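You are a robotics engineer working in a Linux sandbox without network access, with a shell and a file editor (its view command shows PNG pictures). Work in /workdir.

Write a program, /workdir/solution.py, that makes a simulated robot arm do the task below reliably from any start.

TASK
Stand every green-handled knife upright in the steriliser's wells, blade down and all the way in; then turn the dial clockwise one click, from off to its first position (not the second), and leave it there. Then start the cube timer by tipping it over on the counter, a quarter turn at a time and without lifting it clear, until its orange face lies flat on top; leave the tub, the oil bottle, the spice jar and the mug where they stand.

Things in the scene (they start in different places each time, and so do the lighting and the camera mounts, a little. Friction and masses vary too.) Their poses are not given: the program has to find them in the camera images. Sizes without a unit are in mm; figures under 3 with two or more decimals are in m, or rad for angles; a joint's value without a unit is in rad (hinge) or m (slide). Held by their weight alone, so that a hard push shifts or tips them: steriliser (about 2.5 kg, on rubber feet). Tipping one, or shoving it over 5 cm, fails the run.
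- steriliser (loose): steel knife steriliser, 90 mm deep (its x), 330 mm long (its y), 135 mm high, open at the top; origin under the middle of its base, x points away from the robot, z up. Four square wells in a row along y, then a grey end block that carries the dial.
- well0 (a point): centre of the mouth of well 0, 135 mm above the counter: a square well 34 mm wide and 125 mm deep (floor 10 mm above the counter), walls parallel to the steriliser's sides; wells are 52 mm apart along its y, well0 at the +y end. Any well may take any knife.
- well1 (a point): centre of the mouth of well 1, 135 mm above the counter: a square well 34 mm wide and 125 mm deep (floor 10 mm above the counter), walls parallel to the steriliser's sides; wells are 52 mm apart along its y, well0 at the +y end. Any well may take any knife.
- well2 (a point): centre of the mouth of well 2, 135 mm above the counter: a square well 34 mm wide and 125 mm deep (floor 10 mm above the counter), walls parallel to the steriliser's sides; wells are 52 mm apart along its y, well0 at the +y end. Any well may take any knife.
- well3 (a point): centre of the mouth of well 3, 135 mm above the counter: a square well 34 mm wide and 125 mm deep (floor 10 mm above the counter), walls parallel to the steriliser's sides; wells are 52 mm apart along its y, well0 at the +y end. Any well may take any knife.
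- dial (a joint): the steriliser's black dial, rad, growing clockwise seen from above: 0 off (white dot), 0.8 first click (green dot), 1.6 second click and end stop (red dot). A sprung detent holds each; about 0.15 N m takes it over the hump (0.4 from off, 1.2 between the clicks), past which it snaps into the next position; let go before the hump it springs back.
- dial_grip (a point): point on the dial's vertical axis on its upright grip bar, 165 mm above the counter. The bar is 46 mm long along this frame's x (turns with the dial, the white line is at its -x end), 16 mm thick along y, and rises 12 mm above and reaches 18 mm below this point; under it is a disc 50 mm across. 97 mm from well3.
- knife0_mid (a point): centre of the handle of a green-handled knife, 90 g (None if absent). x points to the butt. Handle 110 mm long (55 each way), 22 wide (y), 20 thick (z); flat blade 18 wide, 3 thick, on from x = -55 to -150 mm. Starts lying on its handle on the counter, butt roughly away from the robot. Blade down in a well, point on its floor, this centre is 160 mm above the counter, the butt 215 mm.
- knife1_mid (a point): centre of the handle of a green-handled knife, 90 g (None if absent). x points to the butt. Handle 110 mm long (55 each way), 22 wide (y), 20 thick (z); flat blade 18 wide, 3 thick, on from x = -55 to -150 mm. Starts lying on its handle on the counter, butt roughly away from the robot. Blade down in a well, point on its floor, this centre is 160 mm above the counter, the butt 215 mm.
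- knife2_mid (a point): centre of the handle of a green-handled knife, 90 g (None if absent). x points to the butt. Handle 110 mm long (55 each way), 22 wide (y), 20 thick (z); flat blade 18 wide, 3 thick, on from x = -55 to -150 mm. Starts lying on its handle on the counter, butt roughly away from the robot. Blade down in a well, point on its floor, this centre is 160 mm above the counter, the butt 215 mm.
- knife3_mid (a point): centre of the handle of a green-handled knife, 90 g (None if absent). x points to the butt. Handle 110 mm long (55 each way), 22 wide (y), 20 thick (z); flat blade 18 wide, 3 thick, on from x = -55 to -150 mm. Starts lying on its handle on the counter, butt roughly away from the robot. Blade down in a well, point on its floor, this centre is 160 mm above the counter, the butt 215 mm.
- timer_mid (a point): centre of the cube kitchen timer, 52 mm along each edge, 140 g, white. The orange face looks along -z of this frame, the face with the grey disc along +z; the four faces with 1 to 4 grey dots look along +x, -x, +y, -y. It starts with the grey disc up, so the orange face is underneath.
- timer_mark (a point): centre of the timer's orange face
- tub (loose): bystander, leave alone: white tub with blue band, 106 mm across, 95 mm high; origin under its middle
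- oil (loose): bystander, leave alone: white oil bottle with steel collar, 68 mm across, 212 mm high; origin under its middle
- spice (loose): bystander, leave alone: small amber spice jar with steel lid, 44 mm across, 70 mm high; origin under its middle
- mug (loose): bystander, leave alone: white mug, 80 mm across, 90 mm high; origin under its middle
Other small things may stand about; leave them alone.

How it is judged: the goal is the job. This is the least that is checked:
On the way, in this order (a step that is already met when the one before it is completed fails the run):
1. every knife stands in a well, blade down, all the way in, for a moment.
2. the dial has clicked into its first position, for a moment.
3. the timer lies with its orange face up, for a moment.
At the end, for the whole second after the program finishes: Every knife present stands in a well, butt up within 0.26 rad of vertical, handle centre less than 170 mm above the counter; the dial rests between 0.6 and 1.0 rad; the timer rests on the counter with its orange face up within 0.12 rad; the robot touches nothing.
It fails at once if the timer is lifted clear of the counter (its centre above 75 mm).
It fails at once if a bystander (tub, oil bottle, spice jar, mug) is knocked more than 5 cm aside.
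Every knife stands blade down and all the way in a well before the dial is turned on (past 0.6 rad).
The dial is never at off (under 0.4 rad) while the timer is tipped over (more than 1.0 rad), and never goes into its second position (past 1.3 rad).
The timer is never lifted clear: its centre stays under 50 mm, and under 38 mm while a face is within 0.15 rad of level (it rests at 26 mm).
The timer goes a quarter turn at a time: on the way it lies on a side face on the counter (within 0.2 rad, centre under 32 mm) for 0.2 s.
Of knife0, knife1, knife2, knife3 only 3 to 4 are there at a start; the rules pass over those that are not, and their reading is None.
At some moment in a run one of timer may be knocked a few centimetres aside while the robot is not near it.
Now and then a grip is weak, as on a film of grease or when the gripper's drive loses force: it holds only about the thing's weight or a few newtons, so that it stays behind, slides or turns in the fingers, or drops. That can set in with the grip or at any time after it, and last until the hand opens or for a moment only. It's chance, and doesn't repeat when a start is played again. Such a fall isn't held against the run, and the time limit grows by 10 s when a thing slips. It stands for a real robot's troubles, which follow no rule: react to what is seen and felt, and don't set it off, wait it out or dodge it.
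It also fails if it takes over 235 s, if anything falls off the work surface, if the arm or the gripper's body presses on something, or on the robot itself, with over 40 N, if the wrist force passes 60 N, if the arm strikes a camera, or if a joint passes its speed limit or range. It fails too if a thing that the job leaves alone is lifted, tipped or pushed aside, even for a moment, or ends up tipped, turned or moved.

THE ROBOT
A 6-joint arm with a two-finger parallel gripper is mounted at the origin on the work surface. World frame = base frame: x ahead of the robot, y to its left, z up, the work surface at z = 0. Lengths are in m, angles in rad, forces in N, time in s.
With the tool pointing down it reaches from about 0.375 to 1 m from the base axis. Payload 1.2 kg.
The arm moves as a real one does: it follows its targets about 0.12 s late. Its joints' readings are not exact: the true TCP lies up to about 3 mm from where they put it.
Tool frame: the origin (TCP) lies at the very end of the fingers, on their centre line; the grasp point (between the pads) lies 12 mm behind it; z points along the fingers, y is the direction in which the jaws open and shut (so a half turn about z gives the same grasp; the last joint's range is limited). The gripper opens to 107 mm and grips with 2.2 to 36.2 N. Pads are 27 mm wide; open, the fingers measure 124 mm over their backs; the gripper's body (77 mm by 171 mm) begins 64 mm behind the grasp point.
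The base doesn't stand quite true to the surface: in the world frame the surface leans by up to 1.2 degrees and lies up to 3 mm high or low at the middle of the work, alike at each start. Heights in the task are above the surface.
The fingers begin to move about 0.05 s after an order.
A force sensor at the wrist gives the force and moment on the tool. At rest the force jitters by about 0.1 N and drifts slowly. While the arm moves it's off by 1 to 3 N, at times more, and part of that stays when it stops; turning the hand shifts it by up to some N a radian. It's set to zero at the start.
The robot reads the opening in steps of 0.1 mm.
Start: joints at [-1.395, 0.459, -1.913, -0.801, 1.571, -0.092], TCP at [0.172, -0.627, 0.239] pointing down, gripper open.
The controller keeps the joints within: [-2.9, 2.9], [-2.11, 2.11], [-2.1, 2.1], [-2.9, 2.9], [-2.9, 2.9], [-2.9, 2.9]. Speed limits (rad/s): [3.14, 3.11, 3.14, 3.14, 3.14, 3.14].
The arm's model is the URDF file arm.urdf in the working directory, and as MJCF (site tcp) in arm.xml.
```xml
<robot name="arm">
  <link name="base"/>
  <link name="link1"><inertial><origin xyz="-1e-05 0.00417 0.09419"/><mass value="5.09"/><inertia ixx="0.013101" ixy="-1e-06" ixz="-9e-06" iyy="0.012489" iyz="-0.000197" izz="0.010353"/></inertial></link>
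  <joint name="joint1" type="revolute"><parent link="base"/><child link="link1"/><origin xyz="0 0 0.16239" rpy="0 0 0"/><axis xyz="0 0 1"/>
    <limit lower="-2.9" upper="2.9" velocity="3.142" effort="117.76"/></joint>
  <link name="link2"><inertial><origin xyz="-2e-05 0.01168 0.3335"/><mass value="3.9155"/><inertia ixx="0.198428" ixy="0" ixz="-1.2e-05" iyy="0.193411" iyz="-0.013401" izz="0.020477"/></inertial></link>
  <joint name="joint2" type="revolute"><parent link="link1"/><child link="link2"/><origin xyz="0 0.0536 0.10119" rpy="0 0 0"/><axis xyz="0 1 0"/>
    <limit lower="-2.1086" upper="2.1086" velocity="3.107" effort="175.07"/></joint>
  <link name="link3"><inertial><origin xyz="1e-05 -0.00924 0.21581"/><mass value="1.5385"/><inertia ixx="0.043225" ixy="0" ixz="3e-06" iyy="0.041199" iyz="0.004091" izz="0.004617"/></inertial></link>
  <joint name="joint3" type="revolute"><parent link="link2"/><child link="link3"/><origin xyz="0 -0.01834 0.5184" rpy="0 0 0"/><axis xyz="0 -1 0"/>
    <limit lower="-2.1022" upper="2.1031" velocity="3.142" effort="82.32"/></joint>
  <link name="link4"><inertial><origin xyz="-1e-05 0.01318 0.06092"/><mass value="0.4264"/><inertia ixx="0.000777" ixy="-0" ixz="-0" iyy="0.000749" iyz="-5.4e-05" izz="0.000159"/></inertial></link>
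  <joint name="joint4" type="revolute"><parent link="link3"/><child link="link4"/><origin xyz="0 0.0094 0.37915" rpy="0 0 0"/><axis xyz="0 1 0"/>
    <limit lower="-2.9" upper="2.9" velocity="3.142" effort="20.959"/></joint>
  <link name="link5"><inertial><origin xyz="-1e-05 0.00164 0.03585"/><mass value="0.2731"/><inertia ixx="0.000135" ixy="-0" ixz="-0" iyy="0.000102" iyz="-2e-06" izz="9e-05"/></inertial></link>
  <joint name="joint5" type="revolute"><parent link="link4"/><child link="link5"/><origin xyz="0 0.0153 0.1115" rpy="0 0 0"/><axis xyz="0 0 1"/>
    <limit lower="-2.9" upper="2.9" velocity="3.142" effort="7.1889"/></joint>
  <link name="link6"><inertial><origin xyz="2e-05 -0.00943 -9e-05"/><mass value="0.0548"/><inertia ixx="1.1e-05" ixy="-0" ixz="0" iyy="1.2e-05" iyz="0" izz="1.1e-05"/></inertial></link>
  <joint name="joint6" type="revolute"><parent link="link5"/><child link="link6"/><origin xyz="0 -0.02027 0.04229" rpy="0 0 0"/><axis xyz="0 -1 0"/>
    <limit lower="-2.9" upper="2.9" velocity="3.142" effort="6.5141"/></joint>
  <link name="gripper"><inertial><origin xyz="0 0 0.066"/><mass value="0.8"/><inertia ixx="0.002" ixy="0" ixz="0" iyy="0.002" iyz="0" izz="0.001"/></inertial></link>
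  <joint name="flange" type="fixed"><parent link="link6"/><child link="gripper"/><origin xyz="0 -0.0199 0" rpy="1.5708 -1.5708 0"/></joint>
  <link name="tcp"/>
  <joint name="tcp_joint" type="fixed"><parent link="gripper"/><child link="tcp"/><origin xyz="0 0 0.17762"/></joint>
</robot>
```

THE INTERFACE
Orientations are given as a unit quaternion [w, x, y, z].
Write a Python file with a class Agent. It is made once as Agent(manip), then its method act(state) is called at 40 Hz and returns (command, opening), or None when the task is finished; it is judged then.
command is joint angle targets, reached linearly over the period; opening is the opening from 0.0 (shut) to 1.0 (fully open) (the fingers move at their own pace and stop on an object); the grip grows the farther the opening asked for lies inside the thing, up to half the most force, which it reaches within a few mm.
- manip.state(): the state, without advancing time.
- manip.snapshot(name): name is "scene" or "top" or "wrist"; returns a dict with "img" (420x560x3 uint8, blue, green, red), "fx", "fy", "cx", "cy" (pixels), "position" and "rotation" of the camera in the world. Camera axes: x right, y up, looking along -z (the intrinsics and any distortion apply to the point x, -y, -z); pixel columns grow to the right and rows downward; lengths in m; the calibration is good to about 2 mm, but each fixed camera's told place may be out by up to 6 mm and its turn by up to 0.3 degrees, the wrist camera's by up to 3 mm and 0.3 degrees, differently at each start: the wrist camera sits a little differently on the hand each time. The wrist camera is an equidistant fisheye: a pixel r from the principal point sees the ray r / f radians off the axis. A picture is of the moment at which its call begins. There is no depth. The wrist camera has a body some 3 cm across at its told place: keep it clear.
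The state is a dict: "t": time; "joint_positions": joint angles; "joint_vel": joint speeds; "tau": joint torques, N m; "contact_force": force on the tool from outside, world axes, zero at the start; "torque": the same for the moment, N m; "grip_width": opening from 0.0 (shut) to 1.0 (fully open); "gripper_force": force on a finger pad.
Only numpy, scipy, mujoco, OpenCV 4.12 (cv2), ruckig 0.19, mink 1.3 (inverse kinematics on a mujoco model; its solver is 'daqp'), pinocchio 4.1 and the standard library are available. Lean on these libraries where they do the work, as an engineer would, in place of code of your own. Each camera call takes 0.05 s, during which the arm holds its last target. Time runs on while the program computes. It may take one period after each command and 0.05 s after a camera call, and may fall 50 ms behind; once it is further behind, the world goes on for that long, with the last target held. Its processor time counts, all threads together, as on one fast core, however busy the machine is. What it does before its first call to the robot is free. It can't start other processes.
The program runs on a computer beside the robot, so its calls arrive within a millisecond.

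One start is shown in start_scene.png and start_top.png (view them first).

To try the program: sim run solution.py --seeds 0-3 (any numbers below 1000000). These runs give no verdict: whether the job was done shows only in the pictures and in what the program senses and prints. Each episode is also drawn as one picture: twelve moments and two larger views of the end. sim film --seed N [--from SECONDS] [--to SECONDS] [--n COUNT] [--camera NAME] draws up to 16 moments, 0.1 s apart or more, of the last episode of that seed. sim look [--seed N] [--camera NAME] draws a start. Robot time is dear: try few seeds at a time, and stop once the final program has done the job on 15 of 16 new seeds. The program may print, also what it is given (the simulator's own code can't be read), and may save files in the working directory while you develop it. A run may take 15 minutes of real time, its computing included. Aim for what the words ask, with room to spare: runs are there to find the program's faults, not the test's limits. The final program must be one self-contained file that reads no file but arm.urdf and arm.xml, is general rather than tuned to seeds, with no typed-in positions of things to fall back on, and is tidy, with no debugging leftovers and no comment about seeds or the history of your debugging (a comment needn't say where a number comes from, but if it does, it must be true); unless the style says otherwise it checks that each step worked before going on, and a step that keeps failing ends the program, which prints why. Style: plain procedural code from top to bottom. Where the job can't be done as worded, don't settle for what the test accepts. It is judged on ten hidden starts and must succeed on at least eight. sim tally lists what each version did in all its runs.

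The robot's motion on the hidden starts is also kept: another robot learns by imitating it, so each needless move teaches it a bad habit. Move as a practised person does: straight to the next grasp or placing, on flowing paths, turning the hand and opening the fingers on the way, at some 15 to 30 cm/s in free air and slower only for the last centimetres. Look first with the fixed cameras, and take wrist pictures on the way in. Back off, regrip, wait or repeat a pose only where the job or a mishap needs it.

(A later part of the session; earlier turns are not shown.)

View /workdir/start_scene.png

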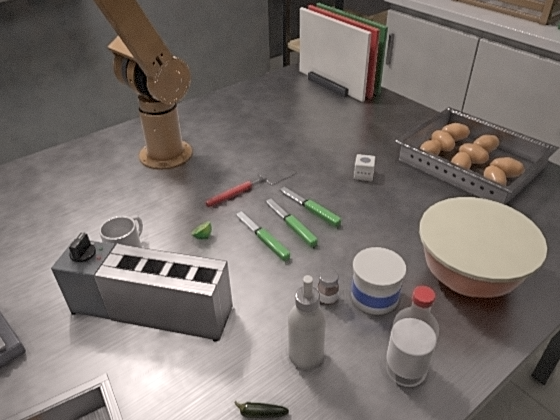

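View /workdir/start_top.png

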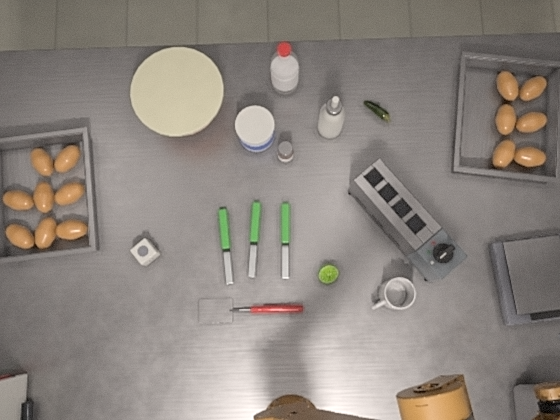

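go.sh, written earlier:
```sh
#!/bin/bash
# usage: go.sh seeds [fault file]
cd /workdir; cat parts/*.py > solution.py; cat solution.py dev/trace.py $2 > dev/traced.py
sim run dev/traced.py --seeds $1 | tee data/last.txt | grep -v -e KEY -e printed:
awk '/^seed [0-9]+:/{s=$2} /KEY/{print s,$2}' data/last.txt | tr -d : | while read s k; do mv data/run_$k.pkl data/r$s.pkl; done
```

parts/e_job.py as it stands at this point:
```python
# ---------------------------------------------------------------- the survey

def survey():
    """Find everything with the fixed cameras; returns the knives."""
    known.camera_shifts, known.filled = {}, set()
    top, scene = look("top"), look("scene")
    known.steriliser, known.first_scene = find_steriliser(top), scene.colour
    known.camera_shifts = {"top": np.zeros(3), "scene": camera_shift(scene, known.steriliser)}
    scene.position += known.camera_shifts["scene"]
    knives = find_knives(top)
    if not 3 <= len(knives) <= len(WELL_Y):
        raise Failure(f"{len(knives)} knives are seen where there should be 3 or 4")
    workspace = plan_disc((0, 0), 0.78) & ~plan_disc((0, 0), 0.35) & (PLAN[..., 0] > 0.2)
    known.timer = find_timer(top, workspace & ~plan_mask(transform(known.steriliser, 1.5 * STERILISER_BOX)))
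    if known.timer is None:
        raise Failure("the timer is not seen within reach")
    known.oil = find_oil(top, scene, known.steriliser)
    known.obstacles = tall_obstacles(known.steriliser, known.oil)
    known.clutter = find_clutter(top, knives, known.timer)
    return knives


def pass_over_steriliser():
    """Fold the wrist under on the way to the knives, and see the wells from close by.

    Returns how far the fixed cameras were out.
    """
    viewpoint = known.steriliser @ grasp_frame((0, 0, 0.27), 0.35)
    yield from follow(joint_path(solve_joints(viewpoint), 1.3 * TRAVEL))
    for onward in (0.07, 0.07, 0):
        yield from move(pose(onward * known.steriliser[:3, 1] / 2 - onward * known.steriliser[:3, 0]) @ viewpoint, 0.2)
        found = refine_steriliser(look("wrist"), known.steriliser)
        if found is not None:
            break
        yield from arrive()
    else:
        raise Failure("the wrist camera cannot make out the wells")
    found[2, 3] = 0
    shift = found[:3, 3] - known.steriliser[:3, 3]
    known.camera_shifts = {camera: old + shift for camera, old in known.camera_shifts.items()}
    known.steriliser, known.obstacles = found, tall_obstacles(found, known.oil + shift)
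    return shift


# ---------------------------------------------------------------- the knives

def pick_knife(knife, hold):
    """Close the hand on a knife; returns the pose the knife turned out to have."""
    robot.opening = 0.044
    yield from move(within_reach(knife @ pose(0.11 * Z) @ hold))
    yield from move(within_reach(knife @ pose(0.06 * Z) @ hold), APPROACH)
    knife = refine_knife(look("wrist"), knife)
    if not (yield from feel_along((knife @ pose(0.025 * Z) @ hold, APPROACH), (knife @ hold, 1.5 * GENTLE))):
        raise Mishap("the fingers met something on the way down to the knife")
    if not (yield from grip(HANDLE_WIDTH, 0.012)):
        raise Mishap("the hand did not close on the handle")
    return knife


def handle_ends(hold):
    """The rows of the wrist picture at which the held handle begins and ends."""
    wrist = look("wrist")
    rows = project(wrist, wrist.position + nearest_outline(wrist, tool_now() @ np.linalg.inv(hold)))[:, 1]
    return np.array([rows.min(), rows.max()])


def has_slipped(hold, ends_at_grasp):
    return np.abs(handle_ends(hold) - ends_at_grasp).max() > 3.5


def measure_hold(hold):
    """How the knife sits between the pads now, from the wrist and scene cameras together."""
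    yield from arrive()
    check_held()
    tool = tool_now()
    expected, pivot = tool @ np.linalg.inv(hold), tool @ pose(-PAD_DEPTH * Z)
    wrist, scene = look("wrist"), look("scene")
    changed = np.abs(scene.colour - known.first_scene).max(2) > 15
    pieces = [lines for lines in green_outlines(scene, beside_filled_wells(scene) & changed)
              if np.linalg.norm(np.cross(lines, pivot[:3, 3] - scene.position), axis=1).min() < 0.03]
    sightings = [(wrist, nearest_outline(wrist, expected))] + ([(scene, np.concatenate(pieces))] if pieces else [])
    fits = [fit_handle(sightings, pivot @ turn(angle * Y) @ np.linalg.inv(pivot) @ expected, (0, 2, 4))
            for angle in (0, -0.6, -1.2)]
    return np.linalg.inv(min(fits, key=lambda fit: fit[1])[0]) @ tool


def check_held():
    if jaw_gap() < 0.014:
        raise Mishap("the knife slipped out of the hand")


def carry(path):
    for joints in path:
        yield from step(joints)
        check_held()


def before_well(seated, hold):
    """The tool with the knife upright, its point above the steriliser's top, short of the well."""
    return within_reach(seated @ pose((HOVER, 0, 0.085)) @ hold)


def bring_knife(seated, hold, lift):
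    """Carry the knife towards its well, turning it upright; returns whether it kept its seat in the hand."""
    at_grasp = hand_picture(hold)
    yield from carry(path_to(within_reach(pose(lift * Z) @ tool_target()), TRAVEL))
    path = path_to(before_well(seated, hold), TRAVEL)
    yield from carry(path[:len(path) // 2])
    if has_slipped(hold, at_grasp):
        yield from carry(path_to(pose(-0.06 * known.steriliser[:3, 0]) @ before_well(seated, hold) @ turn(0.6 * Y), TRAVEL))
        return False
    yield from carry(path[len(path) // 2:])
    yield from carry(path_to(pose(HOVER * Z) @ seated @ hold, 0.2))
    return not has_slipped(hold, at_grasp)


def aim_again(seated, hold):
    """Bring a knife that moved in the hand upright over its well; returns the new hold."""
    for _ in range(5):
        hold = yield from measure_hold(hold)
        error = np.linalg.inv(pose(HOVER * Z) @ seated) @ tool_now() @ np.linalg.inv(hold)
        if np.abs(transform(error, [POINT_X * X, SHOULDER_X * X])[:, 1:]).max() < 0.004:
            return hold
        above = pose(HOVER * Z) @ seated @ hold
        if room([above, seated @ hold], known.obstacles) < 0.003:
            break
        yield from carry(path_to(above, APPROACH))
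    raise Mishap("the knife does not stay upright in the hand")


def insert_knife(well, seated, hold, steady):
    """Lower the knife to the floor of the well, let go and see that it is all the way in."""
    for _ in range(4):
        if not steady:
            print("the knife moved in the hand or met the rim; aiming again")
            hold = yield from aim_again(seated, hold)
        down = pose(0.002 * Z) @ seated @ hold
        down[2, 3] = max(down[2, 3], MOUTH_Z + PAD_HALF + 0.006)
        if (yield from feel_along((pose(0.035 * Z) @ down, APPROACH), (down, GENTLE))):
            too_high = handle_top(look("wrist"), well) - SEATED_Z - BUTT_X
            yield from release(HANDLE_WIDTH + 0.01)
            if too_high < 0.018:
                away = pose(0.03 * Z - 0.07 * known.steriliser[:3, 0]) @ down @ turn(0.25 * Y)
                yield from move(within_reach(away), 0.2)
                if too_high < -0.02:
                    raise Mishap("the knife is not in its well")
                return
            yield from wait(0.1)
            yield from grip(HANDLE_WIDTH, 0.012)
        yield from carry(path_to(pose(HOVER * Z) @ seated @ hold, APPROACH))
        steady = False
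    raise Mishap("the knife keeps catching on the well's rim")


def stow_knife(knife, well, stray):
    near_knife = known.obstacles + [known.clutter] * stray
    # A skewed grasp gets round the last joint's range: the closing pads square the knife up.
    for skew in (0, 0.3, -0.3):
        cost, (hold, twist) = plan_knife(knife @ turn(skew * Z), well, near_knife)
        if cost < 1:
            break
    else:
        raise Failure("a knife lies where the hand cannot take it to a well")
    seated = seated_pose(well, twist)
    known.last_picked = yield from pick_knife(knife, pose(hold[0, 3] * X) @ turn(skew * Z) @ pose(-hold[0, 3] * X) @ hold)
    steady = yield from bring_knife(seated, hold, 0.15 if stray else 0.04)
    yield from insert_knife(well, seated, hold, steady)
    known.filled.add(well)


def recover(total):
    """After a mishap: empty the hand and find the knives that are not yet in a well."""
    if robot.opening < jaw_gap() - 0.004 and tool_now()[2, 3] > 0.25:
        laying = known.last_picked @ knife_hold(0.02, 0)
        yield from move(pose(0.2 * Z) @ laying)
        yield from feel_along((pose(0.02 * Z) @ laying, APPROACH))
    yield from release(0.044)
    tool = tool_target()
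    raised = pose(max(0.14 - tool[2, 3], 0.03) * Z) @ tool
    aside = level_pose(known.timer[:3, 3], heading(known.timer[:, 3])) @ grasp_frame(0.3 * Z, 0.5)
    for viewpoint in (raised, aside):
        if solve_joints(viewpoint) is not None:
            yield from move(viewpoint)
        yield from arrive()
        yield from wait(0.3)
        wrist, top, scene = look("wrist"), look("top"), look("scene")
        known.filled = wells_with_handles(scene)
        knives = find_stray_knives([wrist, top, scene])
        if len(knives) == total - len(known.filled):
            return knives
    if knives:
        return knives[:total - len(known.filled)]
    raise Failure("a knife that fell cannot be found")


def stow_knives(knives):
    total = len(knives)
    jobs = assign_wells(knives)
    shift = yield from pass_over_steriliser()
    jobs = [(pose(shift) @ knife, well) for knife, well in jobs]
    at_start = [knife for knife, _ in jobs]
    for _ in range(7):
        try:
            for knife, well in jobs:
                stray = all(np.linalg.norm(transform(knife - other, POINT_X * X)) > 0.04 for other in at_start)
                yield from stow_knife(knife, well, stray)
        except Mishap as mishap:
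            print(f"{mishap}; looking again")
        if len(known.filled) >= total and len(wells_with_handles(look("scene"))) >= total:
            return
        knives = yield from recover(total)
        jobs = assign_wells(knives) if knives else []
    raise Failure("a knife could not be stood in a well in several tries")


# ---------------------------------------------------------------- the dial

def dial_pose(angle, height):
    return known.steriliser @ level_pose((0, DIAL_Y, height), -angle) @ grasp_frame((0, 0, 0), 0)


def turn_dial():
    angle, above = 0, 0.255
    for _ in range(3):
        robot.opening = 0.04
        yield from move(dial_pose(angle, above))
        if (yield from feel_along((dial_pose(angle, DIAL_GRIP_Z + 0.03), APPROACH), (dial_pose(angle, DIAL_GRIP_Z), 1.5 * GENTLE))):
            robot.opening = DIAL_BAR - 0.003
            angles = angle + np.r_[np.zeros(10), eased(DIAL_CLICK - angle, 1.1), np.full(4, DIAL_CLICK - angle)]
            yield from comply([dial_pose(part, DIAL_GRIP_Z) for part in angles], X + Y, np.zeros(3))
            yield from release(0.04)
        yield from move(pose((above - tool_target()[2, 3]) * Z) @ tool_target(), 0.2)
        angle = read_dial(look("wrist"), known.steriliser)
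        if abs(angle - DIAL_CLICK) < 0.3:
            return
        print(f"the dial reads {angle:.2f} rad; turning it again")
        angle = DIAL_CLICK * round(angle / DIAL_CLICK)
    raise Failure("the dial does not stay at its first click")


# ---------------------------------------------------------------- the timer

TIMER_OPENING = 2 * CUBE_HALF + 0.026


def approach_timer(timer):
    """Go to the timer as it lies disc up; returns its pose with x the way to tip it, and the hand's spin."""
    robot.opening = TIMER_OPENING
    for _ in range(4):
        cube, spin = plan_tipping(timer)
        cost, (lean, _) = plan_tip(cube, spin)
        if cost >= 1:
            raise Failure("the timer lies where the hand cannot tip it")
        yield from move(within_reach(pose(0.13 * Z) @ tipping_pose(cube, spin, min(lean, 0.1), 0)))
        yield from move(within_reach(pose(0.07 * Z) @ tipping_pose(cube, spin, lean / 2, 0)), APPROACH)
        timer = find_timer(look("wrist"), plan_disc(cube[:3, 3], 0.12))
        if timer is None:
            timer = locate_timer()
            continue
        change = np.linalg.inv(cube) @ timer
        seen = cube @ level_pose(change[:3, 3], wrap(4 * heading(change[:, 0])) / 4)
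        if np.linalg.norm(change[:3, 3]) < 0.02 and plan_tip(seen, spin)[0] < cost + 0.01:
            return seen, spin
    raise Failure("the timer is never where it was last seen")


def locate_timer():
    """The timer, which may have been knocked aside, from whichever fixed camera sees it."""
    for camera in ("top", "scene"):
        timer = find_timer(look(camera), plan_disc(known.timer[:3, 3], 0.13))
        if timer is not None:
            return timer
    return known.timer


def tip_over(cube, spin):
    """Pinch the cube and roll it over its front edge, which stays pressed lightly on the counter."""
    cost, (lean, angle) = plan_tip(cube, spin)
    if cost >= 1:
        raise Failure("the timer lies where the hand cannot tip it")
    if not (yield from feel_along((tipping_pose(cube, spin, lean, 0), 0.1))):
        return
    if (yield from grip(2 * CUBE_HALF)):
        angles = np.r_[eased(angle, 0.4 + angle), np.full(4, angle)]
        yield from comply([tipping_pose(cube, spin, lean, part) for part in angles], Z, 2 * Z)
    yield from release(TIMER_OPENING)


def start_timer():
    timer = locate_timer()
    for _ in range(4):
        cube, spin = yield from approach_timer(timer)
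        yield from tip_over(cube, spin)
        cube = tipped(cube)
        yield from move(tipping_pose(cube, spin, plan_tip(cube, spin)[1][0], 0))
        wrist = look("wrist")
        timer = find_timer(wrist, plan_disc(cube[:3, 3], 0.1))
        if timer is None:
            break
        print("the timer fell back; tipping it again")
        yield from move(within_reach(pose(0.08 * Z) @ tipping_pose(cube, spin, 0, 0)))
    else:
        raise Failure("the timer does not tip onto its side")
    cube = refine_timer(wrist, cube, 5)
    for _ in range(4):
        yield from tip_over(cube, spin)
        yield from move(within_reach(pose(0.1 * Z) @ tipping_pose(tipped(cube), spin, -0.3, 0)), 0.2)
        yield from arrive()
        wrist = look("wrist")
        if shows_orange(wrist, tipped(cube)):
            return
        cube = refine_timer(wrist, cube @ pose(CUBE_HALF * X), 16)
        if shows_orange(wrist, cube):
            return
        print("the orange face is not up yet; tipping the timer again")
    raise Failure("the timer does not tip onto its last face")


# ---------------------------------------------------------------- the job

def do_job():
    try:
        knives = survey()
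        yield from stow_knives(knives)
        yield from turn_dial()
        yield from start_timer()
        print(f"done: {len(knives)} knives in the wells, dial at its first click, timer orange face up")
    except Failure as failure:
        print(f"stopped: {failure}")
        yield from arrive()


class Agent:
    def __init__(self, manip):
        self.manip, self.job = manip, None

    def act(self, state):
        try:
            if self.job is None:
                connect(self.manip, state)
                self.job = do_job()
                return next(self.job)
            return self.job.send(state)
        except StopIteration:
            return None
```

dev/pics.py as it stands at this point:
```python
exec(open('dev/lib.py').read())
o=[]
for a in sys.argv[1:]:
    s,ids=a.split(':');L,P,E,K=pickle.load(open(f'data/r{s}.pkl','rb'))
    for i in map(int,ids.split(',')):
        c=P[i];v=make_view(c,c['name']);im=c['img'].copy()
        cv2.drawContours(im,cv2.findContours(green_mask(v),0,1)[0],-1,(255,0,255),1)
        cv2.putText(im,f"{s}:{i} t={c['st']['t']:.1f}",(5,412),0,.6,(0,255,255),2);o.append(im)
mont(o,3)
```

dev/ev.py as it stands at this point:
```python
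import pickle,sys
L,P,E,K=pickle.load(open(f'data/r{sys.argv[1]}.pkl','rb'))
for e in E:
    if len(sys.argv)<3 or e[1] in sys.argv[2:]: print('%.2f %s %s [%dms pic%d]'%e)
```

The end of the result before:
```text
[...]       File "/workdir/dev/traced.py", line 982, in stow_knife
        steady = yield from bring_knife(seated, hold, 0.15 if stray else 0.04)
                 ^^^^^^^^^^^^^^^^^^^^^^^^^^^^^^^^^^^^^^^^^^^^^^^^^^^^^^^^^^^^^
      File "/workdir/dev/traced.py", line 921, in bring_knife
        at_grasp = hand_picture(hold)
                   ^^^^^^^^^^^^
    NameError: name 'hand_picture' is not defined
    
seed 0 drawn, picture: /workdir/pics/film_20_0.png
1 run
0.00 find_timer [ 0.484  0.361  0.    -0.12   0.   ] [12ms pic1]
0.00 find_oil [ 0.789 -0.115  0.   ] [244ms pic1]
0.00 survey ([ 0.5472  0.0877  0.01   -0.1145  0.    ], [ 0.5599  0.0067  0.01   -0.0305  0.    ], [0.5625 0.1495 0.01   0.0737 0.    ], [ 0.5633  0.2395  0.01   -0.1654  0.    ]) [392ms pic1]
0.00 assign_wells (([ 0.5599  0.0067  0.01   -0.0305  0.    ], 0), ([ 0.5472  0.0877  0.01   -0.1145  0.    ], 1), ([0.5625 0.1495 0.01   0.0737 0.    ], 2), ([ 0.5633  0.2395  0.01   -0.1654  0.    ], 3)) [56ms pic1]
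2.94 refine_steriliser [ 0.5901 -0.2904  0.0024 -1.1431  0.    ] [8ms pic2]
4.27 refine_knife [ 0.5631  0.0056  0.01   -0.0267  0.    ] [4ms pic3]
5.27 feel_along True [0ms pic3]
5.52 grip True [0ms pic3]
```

```bash
cd /workdir; sed -i 's/at_grasp = hand_picture(hold)/at_grasp = handle_ends(hold)/' parts/e_job.py; wc -l parts/*; cat > dev/lint.py <<'E'
import symtable,builtins,glob,ast,re
src=''.join(open(f).read() for f in sorted(glob.glob('/workdir/parts/*.py')));t=symtable.symtable(src,'s','exec')
top={s.get_name() for s in t.get_symbols() if s.is_assigned() or s.is_imported()};bad=0
def walk(t):
    global bad
    for s in t.get_symbols():
        if s.is_global() and s.get_name() not in top and not hasattr(builtins,s.get_name()): print('undefined',s.get_name(),t.get_name());bad=1
    for c in t.get_children(): walk(c)
walk(t)
for n in top:
    if len(re.findall(r'\b'+n+r'\b',src))<2 and n!='Agent': print('unused',n)
exit(bad)
E
sed -i 's#^cd /workdir; #cd /workdir; python dev/lint.py || exit; #' dev/go.sh; dev/go.sh 0; python dev/ev.py 0
```

```text
  147 parts/a_head.py
  385 parts/b_vision.py
  142 parts/c_plan.py
  142 parts/d_motion.py
  345 parts/e_job.py
 1161 total
seed 0: ran (67.07 s, 0.59 s of it while the program computed)
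  peaks (forces smoothed over 0.04 s; joint_speed as a share of its limit): {'wrist_N': 29.66, 'joint_speed': 0.69}
    the knife moved in the hand or met the rim; aiming again
    the knife moved in the hand or met the rim; aiming again
    the knife moved in the hand or met the rim; aiming again
    the knife moved in the hand or met the rim; aiming again
    the knife keeps catching on the well's rim; looking again
    the knife is not in its well; looking again
    done: 4 knives in the wells, dial at its first click, timer orange face up
seed 0 drawn, picture: /workdir/pics/film_21_0.png
1 run
0.00 find_timer [ 0.484  0.361  0.    -0.12   0.   ] [12ms pic1]
0.00 find_oil [ 0.789 -0.115  0.   ] [211ms pic1]
0.00 survey ([ 0.5472  0.0877  0.01   -0.1145  0.    ], [ 0.5599  0.0067  0.01   -0.0305  0.    ], [0.5625 0.1495 0.01   0.0737 0.    ], [ 0.5633  0.2395  0.01   -0.1654  0.    ]) [352ms pic1]
0.00 assign_wells (([ 0.5599  0.0067  0.01   -0.0305  0.    ], 0), ([ 0.5472  0.0877  0.01   -0.1145  0.    ], 1), ([0.5625 0.1495 0.01   0.0737 0.    ], 2), ([ 0.5633  0.2395  0.01   -0.1654  0.    ], 3)) [52ms pic1]
2.91 refine_steriliser [ 0.59   -0.2904  0.0024 -1.1434  0.    ] [11ms pic2]
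4.23 refine_knife [ 0.563   0.0056  0.01   -0.0268  0.    ] [4ms pic3]
5.23 feel_along True [0ms pic3]
5.48 grip True [0ms pic3]
5.48 handle_ends [127. 337.] [9ms pic4]
6.31 handle_ends [128. 337.] [8ms pic5]
6.31 has_slipped False [8ms pic5]
7.43 handle_ends [114. 328.] [9ms pic6]
7.43 has_slipped True [9ms pic6]
7.88 measure_hold [ 0.0184 -0.     -0.0015 -3.1416 -0.1117] [0ms pic8]
8.58 measure_hold [ 0.0179 -0.     -0.0023 -3.1416 -0.1406] [0ms pic10]
9.13 measure_hold [ 0.0182 -0.     -0.002  -3.1416 -0.1382] [0ms pic12]
9.63 feel_along False [0ms pic12]
10.13 measure_hold [ 0.0165 -0.     -0.0016 -3.1416 -0.107 ] [0ms pic14]
10.68 measure_hold [ 0.0168 -0.     -0.0025  3.1416 -0.1283] [0ms pic16]
11.18 feel_along False [0ms pic16]
11.68 measure_hold [ 0.0154 -0.     -0.0014  3.1416 -0.103 ] [0ms pic18]
12.21 measure_hold [ 0.0162 -0.     -0.0026  3.1416 -0.1138] [0ms pic20]
13.83 feel_along False [0ms pic20]
15.16 measure_hold [ 0.016  -0.     -0.0023  3.1416 -0.1162] [0ms pic22]
15.66 feel_along False [0ms pic22]
17.68 feel_along False [0ms pic22]
18.61 handle_top 0.1550 [8ms pic25]
18.61 handle_top 0.1550 [0ms pic25]
18.61 handle_top 0.1550 [4ms pic25]
18.61 handle_top 0.1550 [0ms pic25]
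18.61 find_stray_knives ([ 0.6091  0.0034  0.01   -0.1212  0.    ], [ 0.5658  0.2362  0.01   -0.1648  0.    ], [0.5655 0.1471 0.01   0.08   0.    ], [ 0.5499  0.0855  0.01   -0.1068  0.    ]) [189ms pic25]
18.61 assign_wells (([ 0.6091  0.0034  0.01   -0.1212  0.    ], 0), ([ 0.5499  0.0855  0.01   -0.1068  0.    ], 1), ([0.5655 0.1471 0.01   0.08   0.    ], 2), ([ 0.5658  0.2362  0.01   -0.1648  0.    ], 3)) [83ms pic25]
19.60 refine_knife [ 0.609   0.0034  0.01   -0.1205  0.    ] [4ms pic26]
20.60 feel_along True [0ms pic26]
20.85 grip True [0ms pic26]
20.85 handle_ends [130. 326.] [6ms pic27]
22.12 handle_ends [131. 326.] [9ms pic28]
22.12 has_slipped False [9ms pic28]
23.30 handle_ends [131. 325.] [4ms pic29]
23.30 has_slipped False [8ms pic29]
25.10 feel_along True [0ms pic29]
25.10 handle_top 0.1550 [4ms pic30]
26.57 handle_top 0.2000 [7ms pic33]
26.57 handle_top 0.1550 [0ms pic33]
26.57 handle_top 0.1550 [0ms pic33]
26.57 handle_top 0.1550 [4ms pic33]
26.57 find_stray_knives ([ 0.5471  0.0834  0.01   -0.1163  0.    ], [0.5626 0.1453 0.01   0.0731 0.    ], [ 0.5633  0.2356  0.01   -0.1671  0.    ]) [44ms pic33]
26.57 assign_wells (([ 0.5471  0.0834  0.01   -0.1163  0.    ], 1), ([0.5626 0.1453 0.01   0.0731 0.    ], 2), ([ 0.5633  0.2356  0.01   -0.1671  0.    ], 3)) [8ms pic33]
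28.35 refine_knife [ 0.5499  0.086   0.01   -0.1092  0.    ] [4ms pic34]
29.35 feel_along True [0ms pic34]
29.60 grip True [0ms pic34]
29.60 handle_ends [128. 340.] [6ms pic35]
30.52 handle_ends [129. 339.] [14ms pic36]
30.52 has_slipped False [14ms pic36]
31.75 handle_ends [128. 339.] [6ms pic37]
31.75 has_slipped False [6ms pic37]
33.55 feel_along True [0ms pic37]
33.55 handle_top 0.2150 [0ms pic38]
34.10 stow_knife None [0ms pic38]
35.83 refine_knife [0.5657 0.1484 0.01   0.0791 0.    ] [4ms pic39]
36.83 feel_along True [0ms pic39]
37.08 grip True [0ms pic39]
37.08 handle_ends [129. 341.] [9ms pic40]
38.12 handle_ends [129. 340.] [8ms pic41]
38.12 has_slipped False [8ms pic41]
39.48 handle_ends [129. 339.] [10ms pic42]
39.48 has_slipped False [10ms pic42]
41.27 feel_along True [0ms pic42]
41.27 handle_top 0.2150 [0ms pic43]
41.83 stow_knife None [0ms pic43]
43.92 refine_knife [ 0.5663  0.2383  0.01   -0.1726  0.    ] [4ms pic44]
44.92 feel_along True [0ms pic44]
45.17 grip True [0ms pic44]
45.17 handle_ends [128. 340.] [10ms pic45]
46.40 handle_ends [129. 340.] [7ms pic46]
46.40 has_slipped False [7ms pic46]
47.92 handle_ends [128. 339.] [6ms pic47]
47.92 has_slipped False [9ms pic47]
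49.73 feel_along True [0ms pic47]
49.73 handle_top 0.2150 [4ms pic48]
50.27 stow_knife None [0ms pic48]
50.27 handle_top 0.2030 [4ms pic49]
50.27 handle_top 0.2060 [0ms pic49]
50.27 handle_top 0.2060 [4ms pic49]
50.27 handle_top 0.2090 [0ms pic49]
52.27 feel_along True [0ms pic49]
53.73 comply None [0ms pic49]
54.33 read_dial 0.6600 [4ms pic50]
54.33 find_timer [ 0.499  0.307  0.    -0.12   0.   ] [12ms pic51]
54.33 plan_tipping ([ 0.499   0.307   0.     -1.6908  0.    ], 0) [98ms pic51]
57.33 find_timer [ 0.499  0.305  0.    -0.12   0.   ] [12ms pic52]
58.48 feel_along True [0ms pic52]
58.76 grip True [0ms pic52]
60.61 comply None [0ms pic52]
60.71 tip_over None [0ms pic52]
61.73 find_timer None [4ms pic53]
61.73 refine_timer [ 0.4931  0.2564  0.     -1.6908  0.    ] [4ms pic53]
62.23 feel_along True [0ms pic53]
62.51 grip True [0ms pic53]
64.53 comply None [0ms pic53]
64.63 tip_over None [0ms pic53]
65.53 shows_orange True [0ms pic54]
```

```bash
cd /workdir; cp data/r0.pkl data/rB.pkl; cat > dev/log.py <<'E'
exec(open('dev/lib.py').read())
L,P,E,K=pickle.load(open(f'data/r{sys.argv[1]}.pkl','rb'))
for a in sys.argv[2:]:
  t0,t1,n=map(float,a.split(','))
  for l in [l for l in L if t0<=l['t']<=t1][::int(n)]:
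    T=tool_pose(l['joint_positions']);print('%.2f'%l['t'],(T[:3,3]*1e3).round(1),'f',l['f'].round(1),'gap %.1f gf %.1f'%(l['grip_width']*107,l['gripper_force']),l['torque'].round(2))
  print()
E
python dev/log.py B 5.3,9.3,8 9.3,9.9,1 13.4,14.1,2 17.2,17.9,2 52.2,54,3 58.6,60.8,4; python dev/pics.py B:5,6,12,20,21,30,33,49,50,52,53,54
```

View /workdir/data/m.png

```text
5.31 [582.9   5.1   4.3] f [ 0.  -0.1 -0.1] gap 42.5 gf 0.0 [-0.13 -0.05  0.01]
5.56 [583.    5.1   4.3] f [-0.  -0.   0.3] gap 21.9 gf 18.1 [-0.14 -0.04  0.02]
5.76 [583.    5.1   5.7] f [ 0.2 -0.4 -1.5] gap 21.9 gf 18.1 [-0.12 -0.11  0.03]
5.96 [583.6   1.3  35. ] f [ 1.2  0.7 -0.6] gap 21.9 gf 18.1 [-0.07 -0.05  0.02]
6.16 [590.2 -22.   82.7] f [-1.   0.1  0.1] gap 21.9 gf 18.1 [-0.02  0.08  0.02]
6.41 [598.8 -57.6 139.9] f [-0.8  0.4  0.2] gap 21.9 gf 18.1 [ 0.12  0.24 -0.01]
6.61 [604.9 -83.8 174. ] f [-0.9 -0.2 -1.1] gap 21.9 gf 18.1 [ 0.28  0.35 -0.01]
6.81 [ 612.7 -114.1  220.6] f [ 0.3 -1.1 -0.9] gap 21.9 gf 18.1 [ 0.37  0.41 -0.04]
7.01 [ 620.4 -144.1  265.8] f [-0.6  0.   0. ] gap 21.9 gf 18.1 [ 0.51  0.41 -0.04]
7.21 [ 627.9 -173.9  308.7] f [-0.4  0.7 -0.1] gap 21.9 gf 18.1 [ 0.59  0.36 -0.07]
7.41 [ 637.9 -205.9  328.4] f [-1.   1.2 -0. ] gap 21.9 gf 18.1 [ 0.6   0.3  -0.09]
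7.66 [ 653.9 -241.9  326.8] f [-0.6 -0.1 -1. ] gap 21.9 gf 18.1 [ 0.63  0.33 -0.06]
7.86 [ 662.3 -262.2  326. ] f [ 0.5 -0.4 -0.5] gap 21.9 gf 18.1 [ 0.62  0.32 -0.06]
8.16 [ 663.6 -263.5  326.6] f [-0.3 -0.  -0.6] gap 21.9 gf 18.1 [ 0.61  0.33 -0.06]
8.36 [ 663.9 -262.1  325.8] f [-0.2 -1.  -0.6] gap 21.9 gf 18.1 [ 0.63  0.32 -0.04]
8.56 [ 661.5 -259.7  324.8] f [-0. -0. -1.] gap 21.9 gf 18.1 [ 0.66  0.33 -0.07]
8.86 [ 661.9 -259.5  325.5] f [-0.2  0.  -1.1] gap 21.9 gf 18.1 [ 0.64  0.32 -0.08]
9.06 [ 662.  -259.4  325.7] f [-0.4 -0.1 -0.9] gap 21.9 gf 18.1 [ 0.65  0.32 -0.07]

9.31 [ 662.  -260.   325.4] f [-0.1 -0.2 -0.8] gap 21.9 gf 18.1 [ 0.63  0.32 -0.07]
9.33 [ 662.  -260.   325.4] f [-0.   0.1 -0.9] gap 21.9 gf 18.1 [ 0.63  0.33 -0.06]
9.36 [ 662.  -260.   325.3] f [-0.1  0.2 -0.8] gap 21.9 gf 18.1 [ 0.64  0.32 -0.07]
9.38 [ 662.  -260.   325.2] f [-0.   0.1 -0.7] gap 21.9 gf 18.1 [ 0.62  0.32 -0.08]
9.41 [ 662.  -260.1  325. ] f [-0.2  0.1 -0.3] gap 21.9 gf 18.1 [ 0.62  0.32 -0.07]
9.43 [ 662.  -260.1  324.7] f [-0.   0.1 -0.3] gap 21.9 gf 18.1 [ 0.63  0.32 -0.07]
9.46 [ 662.1 -260.1  324.1] f [-0.1 -0.1 -0.2] gap 21.9 gf 18.1 [ 0.61  0.31 -0.06]
9.48 [ 662.1 -260.1  323.3] f [-0.2 -0.1 -0. ] gap 21.9 gf 18.1 [ 0.6   0.3  -0.05]
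9.51 [ 662.1 -260.1  322.1] f [-0.4  0.2 -0.4] gap 21.9 gf 18.1 [ 0.6   0.29 -0.06]
9.53 [ 662.1 -260.2  320.6] f [ 0.3  0.1 -0.6] gap 21.9 gf 18.1 [ 0.58  0.3  -0.06]
9.56 [ 662.2 -260.2  318.5] f [ 0.3 -0.  -0.3] gap 21.9 gf 18.1 [ 0.59  0.31 -0.06]
9.58 [ 662.2 -260.3  316.1] f [ 0.4  0.1 -0.2] gap 21.9 gf 18.1 [ 0.59  0.3  -0.07]
9.61 [ 662.1 -260.3  313.3] f [ 1.2 -0.3  1. ] gap 21.9 gf 18.1 [ 0.58  0.3  -0.06]
9.63 [ 662.9 -260.4  311.4] f [-1.8  2.4 27.8] gap 21.9 gf 18.2 [-4.18 -1.53 -0.49]
9.66 [ 664.9 -260.7  311.1] f [-1.9  2.8 33.7] gap 22.2 gf 18.1 [-5.39 -2.08 -0.46]
9.68 [ 666.4 -260.9  310.8] f [-2.6  3.3 33.7] gap 22.5 gf 18.2 [-5.39 -2.05 -0.51]
9.71 [ 667.1 -261.   310.6] f [-2.3  3.  27.3] gap 22.5 gf 18.1 [-4.4  -1.62 -0.41]
9.73 [ 666.8 -261.   310.8] f [-1.7  1.9 18.6] gap 22.5 gf 18.0 [-2.82 -0.99 -0.34]
9.76 [ 666.  -260.8  311. ] f [-0.8  1.4 10.6] gap 22.2 gf 17.7 [-1.33 -0.51 -0.14]
9.78 [ 665.1 -260.7  311.1] f [-0.2  0.8  3.4] gap 22.1 gf 17.8 [-0.06 -0.01 -0.03]
9.81 [ 664.3 -260.5  311.2] f [-0.2  0.1  0.5] gap 22.1 gf 17.7 [ 0.39  0.16 -0.04]
9.83 [ 663.6 -260.4  311.2] f [-0.2  0.1  0.1] gap 22.1 gf 17.8 [ 0.48  0.22 -0.06]
9.86 [ 663.2 -260.3  311.4] f [-0.1 -0.2 -0.4] gap 22.1 gf 17.8 [ 0.54  0.27 -0.04]
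9.88 [ 662.7 -260.3  311.6] f [-0.2 -0.1 -1.2] gap 22.1 gf 17.8 [ 0.65  0.32 -0.06]

13.41 [ 661.8 -260.4  210.1] f [ 0.3  0.3 -1.3] gap 22.6 gf 17.4 [ 0.67  0.34 -0.09]
13.46 [ 661.9 -260.4  206.5] f [-0.2  0.5 -0.4] gap 22.6 gf 17.4 [ 0.66  0.35 -0.07]
13.51 [ 662.  -260.5  203.7] f [-0.3  0.7 -1. ] gap 22.6 gf 17.4 [ 0.66  0.32 -0.08]
13.56 [ 662.1 -260.5  201.2] f [-0.3  0.3 -0.9] gap 22.6 gf 17.4 [ 0.65  0.32 -0.06]
13.61 [ 662.2 -260.4  198.7] f [-0.2  0.4 -1. ] gap 22.6 gf 17.4 [ 0.64  0.32 -0.08]
13.66 [ 662.2 -260.4  196. ] f [-0.2  0.  -0.7] gap 22.6 gf 17.4 [ 0.64  0.33 -0.07]
13.71 [ 662.2 -260.4  193.2] f [-0.5  0.2 -0.8] gap 22.6 gf 17.4 [ 0.66  0.33 -0.07]
13.76 [ 662.2 -260.4  190.2] f [-0.   0.1 -0.6] gap 22.6 gf 17.4 [ 0.65  0.33 -0.05]
13.81 [ 662.1 -260.4  187.2] f [-0.6 -0.1 -0.6] gap 22.6 gf 17.4 [ 0.64  0.32 -0.06]
13.86 [ 662.9 -260.6  185.7] f [-4.1  3.1 18.5] gap 22.7 gf 17.9 [-2.8  -0.96 -0.51]
13.91 [ 663.7 -260.6  185.7] f [-5.   4.2 16.1] gap 22.8 gf 18.2 [-2.37 -0.63 -0.69]
13.96 [ 663.3 -260.4  185.9] f [-3.3  1.6  7.1] gap 22.7 gf 17.9 [-0.71  0.02 -0.46]
14.01 [ 662.7 -260.3  186.2] f [-0.9  0.5  1.1] gap 22.5 gf 17.5 [ 0.38  0.27 -0.17]
14.06 [ 662.3 -260.2  186.6] f [-0.1  0.7 -1. ] gap 22.5 gf 17.5 [ 0.68  0.34 -0.07]

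17.21 [592.3 -26.5 215.8] f [ 0.2 -0.5 -1.2] gap 21.9 gf 18.1 [-0.01  0.1   0.03]
17.26 [589.6 -17.3 210.8] f [-0.2 -0.1 -0.1] gap 21.9 gf 18.1 [-0.03  0.06  0.03]
17.31 [587.3  -9.5 205.1] f [-1.   0.4 -0.8] gap 21.9 gf 18.1 [-0.05  0.02  0.03]
17.36 [585.6  -3.5 198.8] f [-0.3 -0.2 -0.9] gap 21.9 gf 18.1 [-0.05 -0.02  0.03]
17.41 [584.4   0.4 192.1] f [-0.   0.5 -1.6] gap 21.9 gf 18.1 [-0.07 -0.04  0.04]
17.46 [583.6   2.7 185.4] f [ 0.2  0.5 -1.8] gap 21.9 gf 18.1 [-0.08 -0.05  0.03]
17.51 [583.3   3.8 179.2] f [ 0.1  0.7 -1.8] gap 21.9 gf 18.1 [-0.11 -0.04  0.02]
17.56 [583.3   4.3 173.1] f [-0.3  1.1 -2. ] gap 21.9 gf 18.1 [-0.11 -0.03  0.04]
17.61 [583.3   4.5 166.8] f [ 0.3  1.  -1. ] gap 21.9 gf 18.1 [-0.13 -0.05  0.02]
17.66 [583.3   4.7 160.2] f [-0.5  1.2 -0.4] gap 21.9 gf 18.1 [-0.12 -0.02  0.02]
17.71 [583.3   4.7 154.5] f [ 0.9 -0.2  8.3] gap 21.9 gf 18.1 [-0.13 -0.24  0.02]
17.76 [583.3   4.7 149.6] f [-0.1  0.1 -3.8] gap 23.5 gf 0.0 [-0.12 -0.08  0.02]
17.81 [582.5   4.8 150.9] f [-0.3 -0.2 -0.6] gap 30.5 gf 0.0 [-0.13 -0.03  0.02]
17.86 [582.5   4.9 154. ] f [ 0.2  0.5 -0. ] gap 38.6 gf 0.0 [-0.13 -0.03  0.02]

52.20 [ 430.8 -362.8  157. ] f [-0.1  0.4 -0.6] gap 40.0 gf 0.0 [-0.17  0.04  0.04]
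52.27 [ 430.7 -362.8  155.4] f [-0.2  0.1 -0.3] gap 40.0 gf 0.0 [-0.14  0.02  0.04]
52.35 [ 430.8 -362.9  155.2] f [-0.1  0.  -0.1] gap 38.5 gf 0.0 [-0.16  0.03  0.04]
52.42 [ 430.8 -362.9  155.1] f [-0.1 -0.  -0. ] gap 27.0 gf 0.0 [-0.15  0.04  0.04]
52.50 [ 431.  -362.8  155.1] f [3.6 0.6 0.7] gap 16.2 gf 1.9 [ 0.04 -0.62 -0.02]
52.58 [ 431.1 -362.8  155.1] f [1.7 0.1 1.6] gap 16.0 gf 18.1 [-0.2  -0.21 -0.08]
52.65 [ 431.1 -362.8  155.1] f [1.9 0.3 1.7] gap 16.0 gf 18.1 [-0.21 -0.23 -0.  ]
52.73 [ 431.1 -362.8  155.1] f [1.7 0.7 1.4] gap 16.0 gf 18.1 [-0.13 -0.2   0.08]
52.80 [ 431.  -362.9  155.1] f [1.2 0.8 1.3] gap 16.0 gf 18.1 [-0.12 -0.08  0.12]
52.88 [ 430.9 -362.9  155.1] f [0.2 1.1 1.4] gap 16.0 gf 18.1 [-0.09  0.13  0.17]
52.95 [ 430.7 -363.   155.1] f [-1.1  0.   0.2] gap 16.0 gf 18.1 [-0.06  0.4   0.23]
53.02 [ 430.5 -363.1  155.1] f [-2.7 -0.1 -0. ] gap 15.9 gf 18.1 [-0.15  0.6   0.26]
53.10 [ 430.2 -363.1  155.1] f [-4.1 -0.3  0.7] gap 15.9 gf 18.1 [-0.25  0.8   0.25]
53.17 [ 429.9 -363.1  155.1] f [-4.1 -0.6  2. ] gap 15.9 gf 18.1 [-0.32  0.96  0.18]
53.25 [ 429.6 -363.2  155.1] f [-4.9 -1.4  1.8] gap 15.9 gf 18.1 [-0.29  1.01  0.07]
53.33 [ 429.3 -363.2  155.1] f [-5.9 -0.1  2.4] gap 16.0 gf 18.1 [-0.25  1.1   0.02]
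53.40 [ 429.1 -363.1  155.1] f [-6.1 -0.2  3.2] gap 16.0 gf 18.1 [-0.21  1.12 -0.01]
53.48 [ 428.8 -363.1  155.1] f [-6.6 -0.3  5.1] gap 15.9 gf 18.1 [-0.19  1.11  0.01]
53.55 [ 428.6 -363.   155.1] f [-5.2 -0.6  3.3] gap 15.9 gf 18.1 [-0.2   1.04  0.04]
53.62 [ 428.5 -363.   155.1] f [-4.6  0.1  3.2] gap 15.9 gf 18.1 [-0.2   0.89  0.08]
53.70 [ 428.5 -363.   155.1] f [-5.2  0.2  3.5] gap 15.9 gf 18.1 [-0.22  1.02  0.08]
53.77 [ 428.4 -363.   155.1] f [-5.  -0.   3.3] gap 15.9 gf 18.1 [-0.2   0.94  0.11]
53.85 [ 429.5 -363.   154.5] f [ 0.1 -0.  -0.2] gap 24.5 gf 0.0 [-0.13  0.08  0.04]
53.92 [ 429.5 -363.   154.5] f [ 0.  -0.   0.1] gap 36.0 gf 0.0 [-0.13  0.08  0.04]
54.00 [ 429.5 -363.   154.8] f [-0.1  0.2 -0.5] gap 39.2 gf 0.0 [-0.11  0.08  0.05]

58.61 [498.7 303.9  18.9] f [-0.1  0.3  0.2] gap 69.5 gf 0.0 [0.14 0.03 0.02]
58.71 [498.9 303.9  19.2] f [ 1.3  0.2 -1.7] gap 52.1 gf 18.1 [ 0.22 -0.13  0.12]
58.81 [498.9 303.9  19.2] f [ 0.   0.4 -1.4] gap 52.1 gf 18.1 [0.25 0.03 0.02]
58.91 [498.9 304.1  19.2] f [0.7 0.2 0.6] gap 52.1 gf 18.1 [0.01 0.02 0.07]
59.01 [498.7 303.8  19.4] f [1.3 0.1 5.2] gap 52.1 gf 18.1 [-0.43 -0.21  0.16]
59.11 [498.5 303.1  20.1] f [ 0.6 -0.7  3.4] gap 52.1 gf 18.1 [-0.41 -0.11  0.12]
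59.21 [498.2 302.1  21.3] f [0.3 0.1 1.9] gap 52.1 gf 18.1 [-0.22 -0.02  0.05]
59.31 [498.  300.8  22.7] f [ 0.4  0.5 -0.7] gap 52.1 gf 18.1 [0.   0.04 0.04]
59.41 [497.8 298.7  24.5] f [ 0.2  0.7 -0.6] gap 52.1 gf 18.1 [0.   0.05 0.04]
59.51 [497.6 296.   26.7] f [-0.9 -0.7 -0.5] gap 52.1 gf 18.1 [-0.07  0.06  0.05]
59.61 [497.5 292.8  28.7] f [-0.3 -0.6 -0.7] gap 52.1 gf 18.1 [-0.18  0.07  0.06]
59.71 [497.4 289.1  30.4] f [ 0.6  0.8 -0.9] gap 52.1 gf 18.1 [-0.29  0.07  0.03]
59.81 [497.1 285.2  31.5] f [-1.6  0.1 -1.7] gap 52.1 gf 18.1 [-0.39  0.08  0.05]
59.91 [496.9 281.2  31.9] f [ 0.5  0.1 -1.5] gap 52.1 gf 18.1 [-0.5   0.1   0.07]
60.01 [496.6 277.3  31.8] f [ 0.1  0.5 -1.6] gap 52.1 gf 18.1 [-0.61  0.1   0.06]
60.11 [496.5 273.9  31.8] f [ 0.2 -0.4 -1.8] gap 52.1 gf 18.1 [-0.69  0.1   0.07]
60.21 [496.2 270.8  30.9] f [ 0.1  1.  -1.1] gap 52.1 gf 18.1 [-0.73  0.12  0.07]
60.31 [495.8 268.4  29.6] f [ 0.6  0.3 -1.4] gap 52.1 gf 18.1 [-0.79  0.11  0.07]
60.41 [495.4 266.6  28.5] f [-0.4  0.1 -1.2] gap 52.1 gf 18.1 [-0.83  0.11  0.08]
60.51 [495.2 265.5  27.7] f [-0.1  0.3 -1.2] gap 52.1 gf 18.1 [-0.84  0.1   0.07]
60.61 [494.9 265.3  27.2] f [ 0.   0.  -1.7] gap 52.1 gf 18.1 [-0.84  0.11  0.07]
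60.71 [494.6 265.8  27.5] f [-0.1  0.3  0.1] gap 56.6 gf 0.0 [-0.61  0.09  0.07]
```

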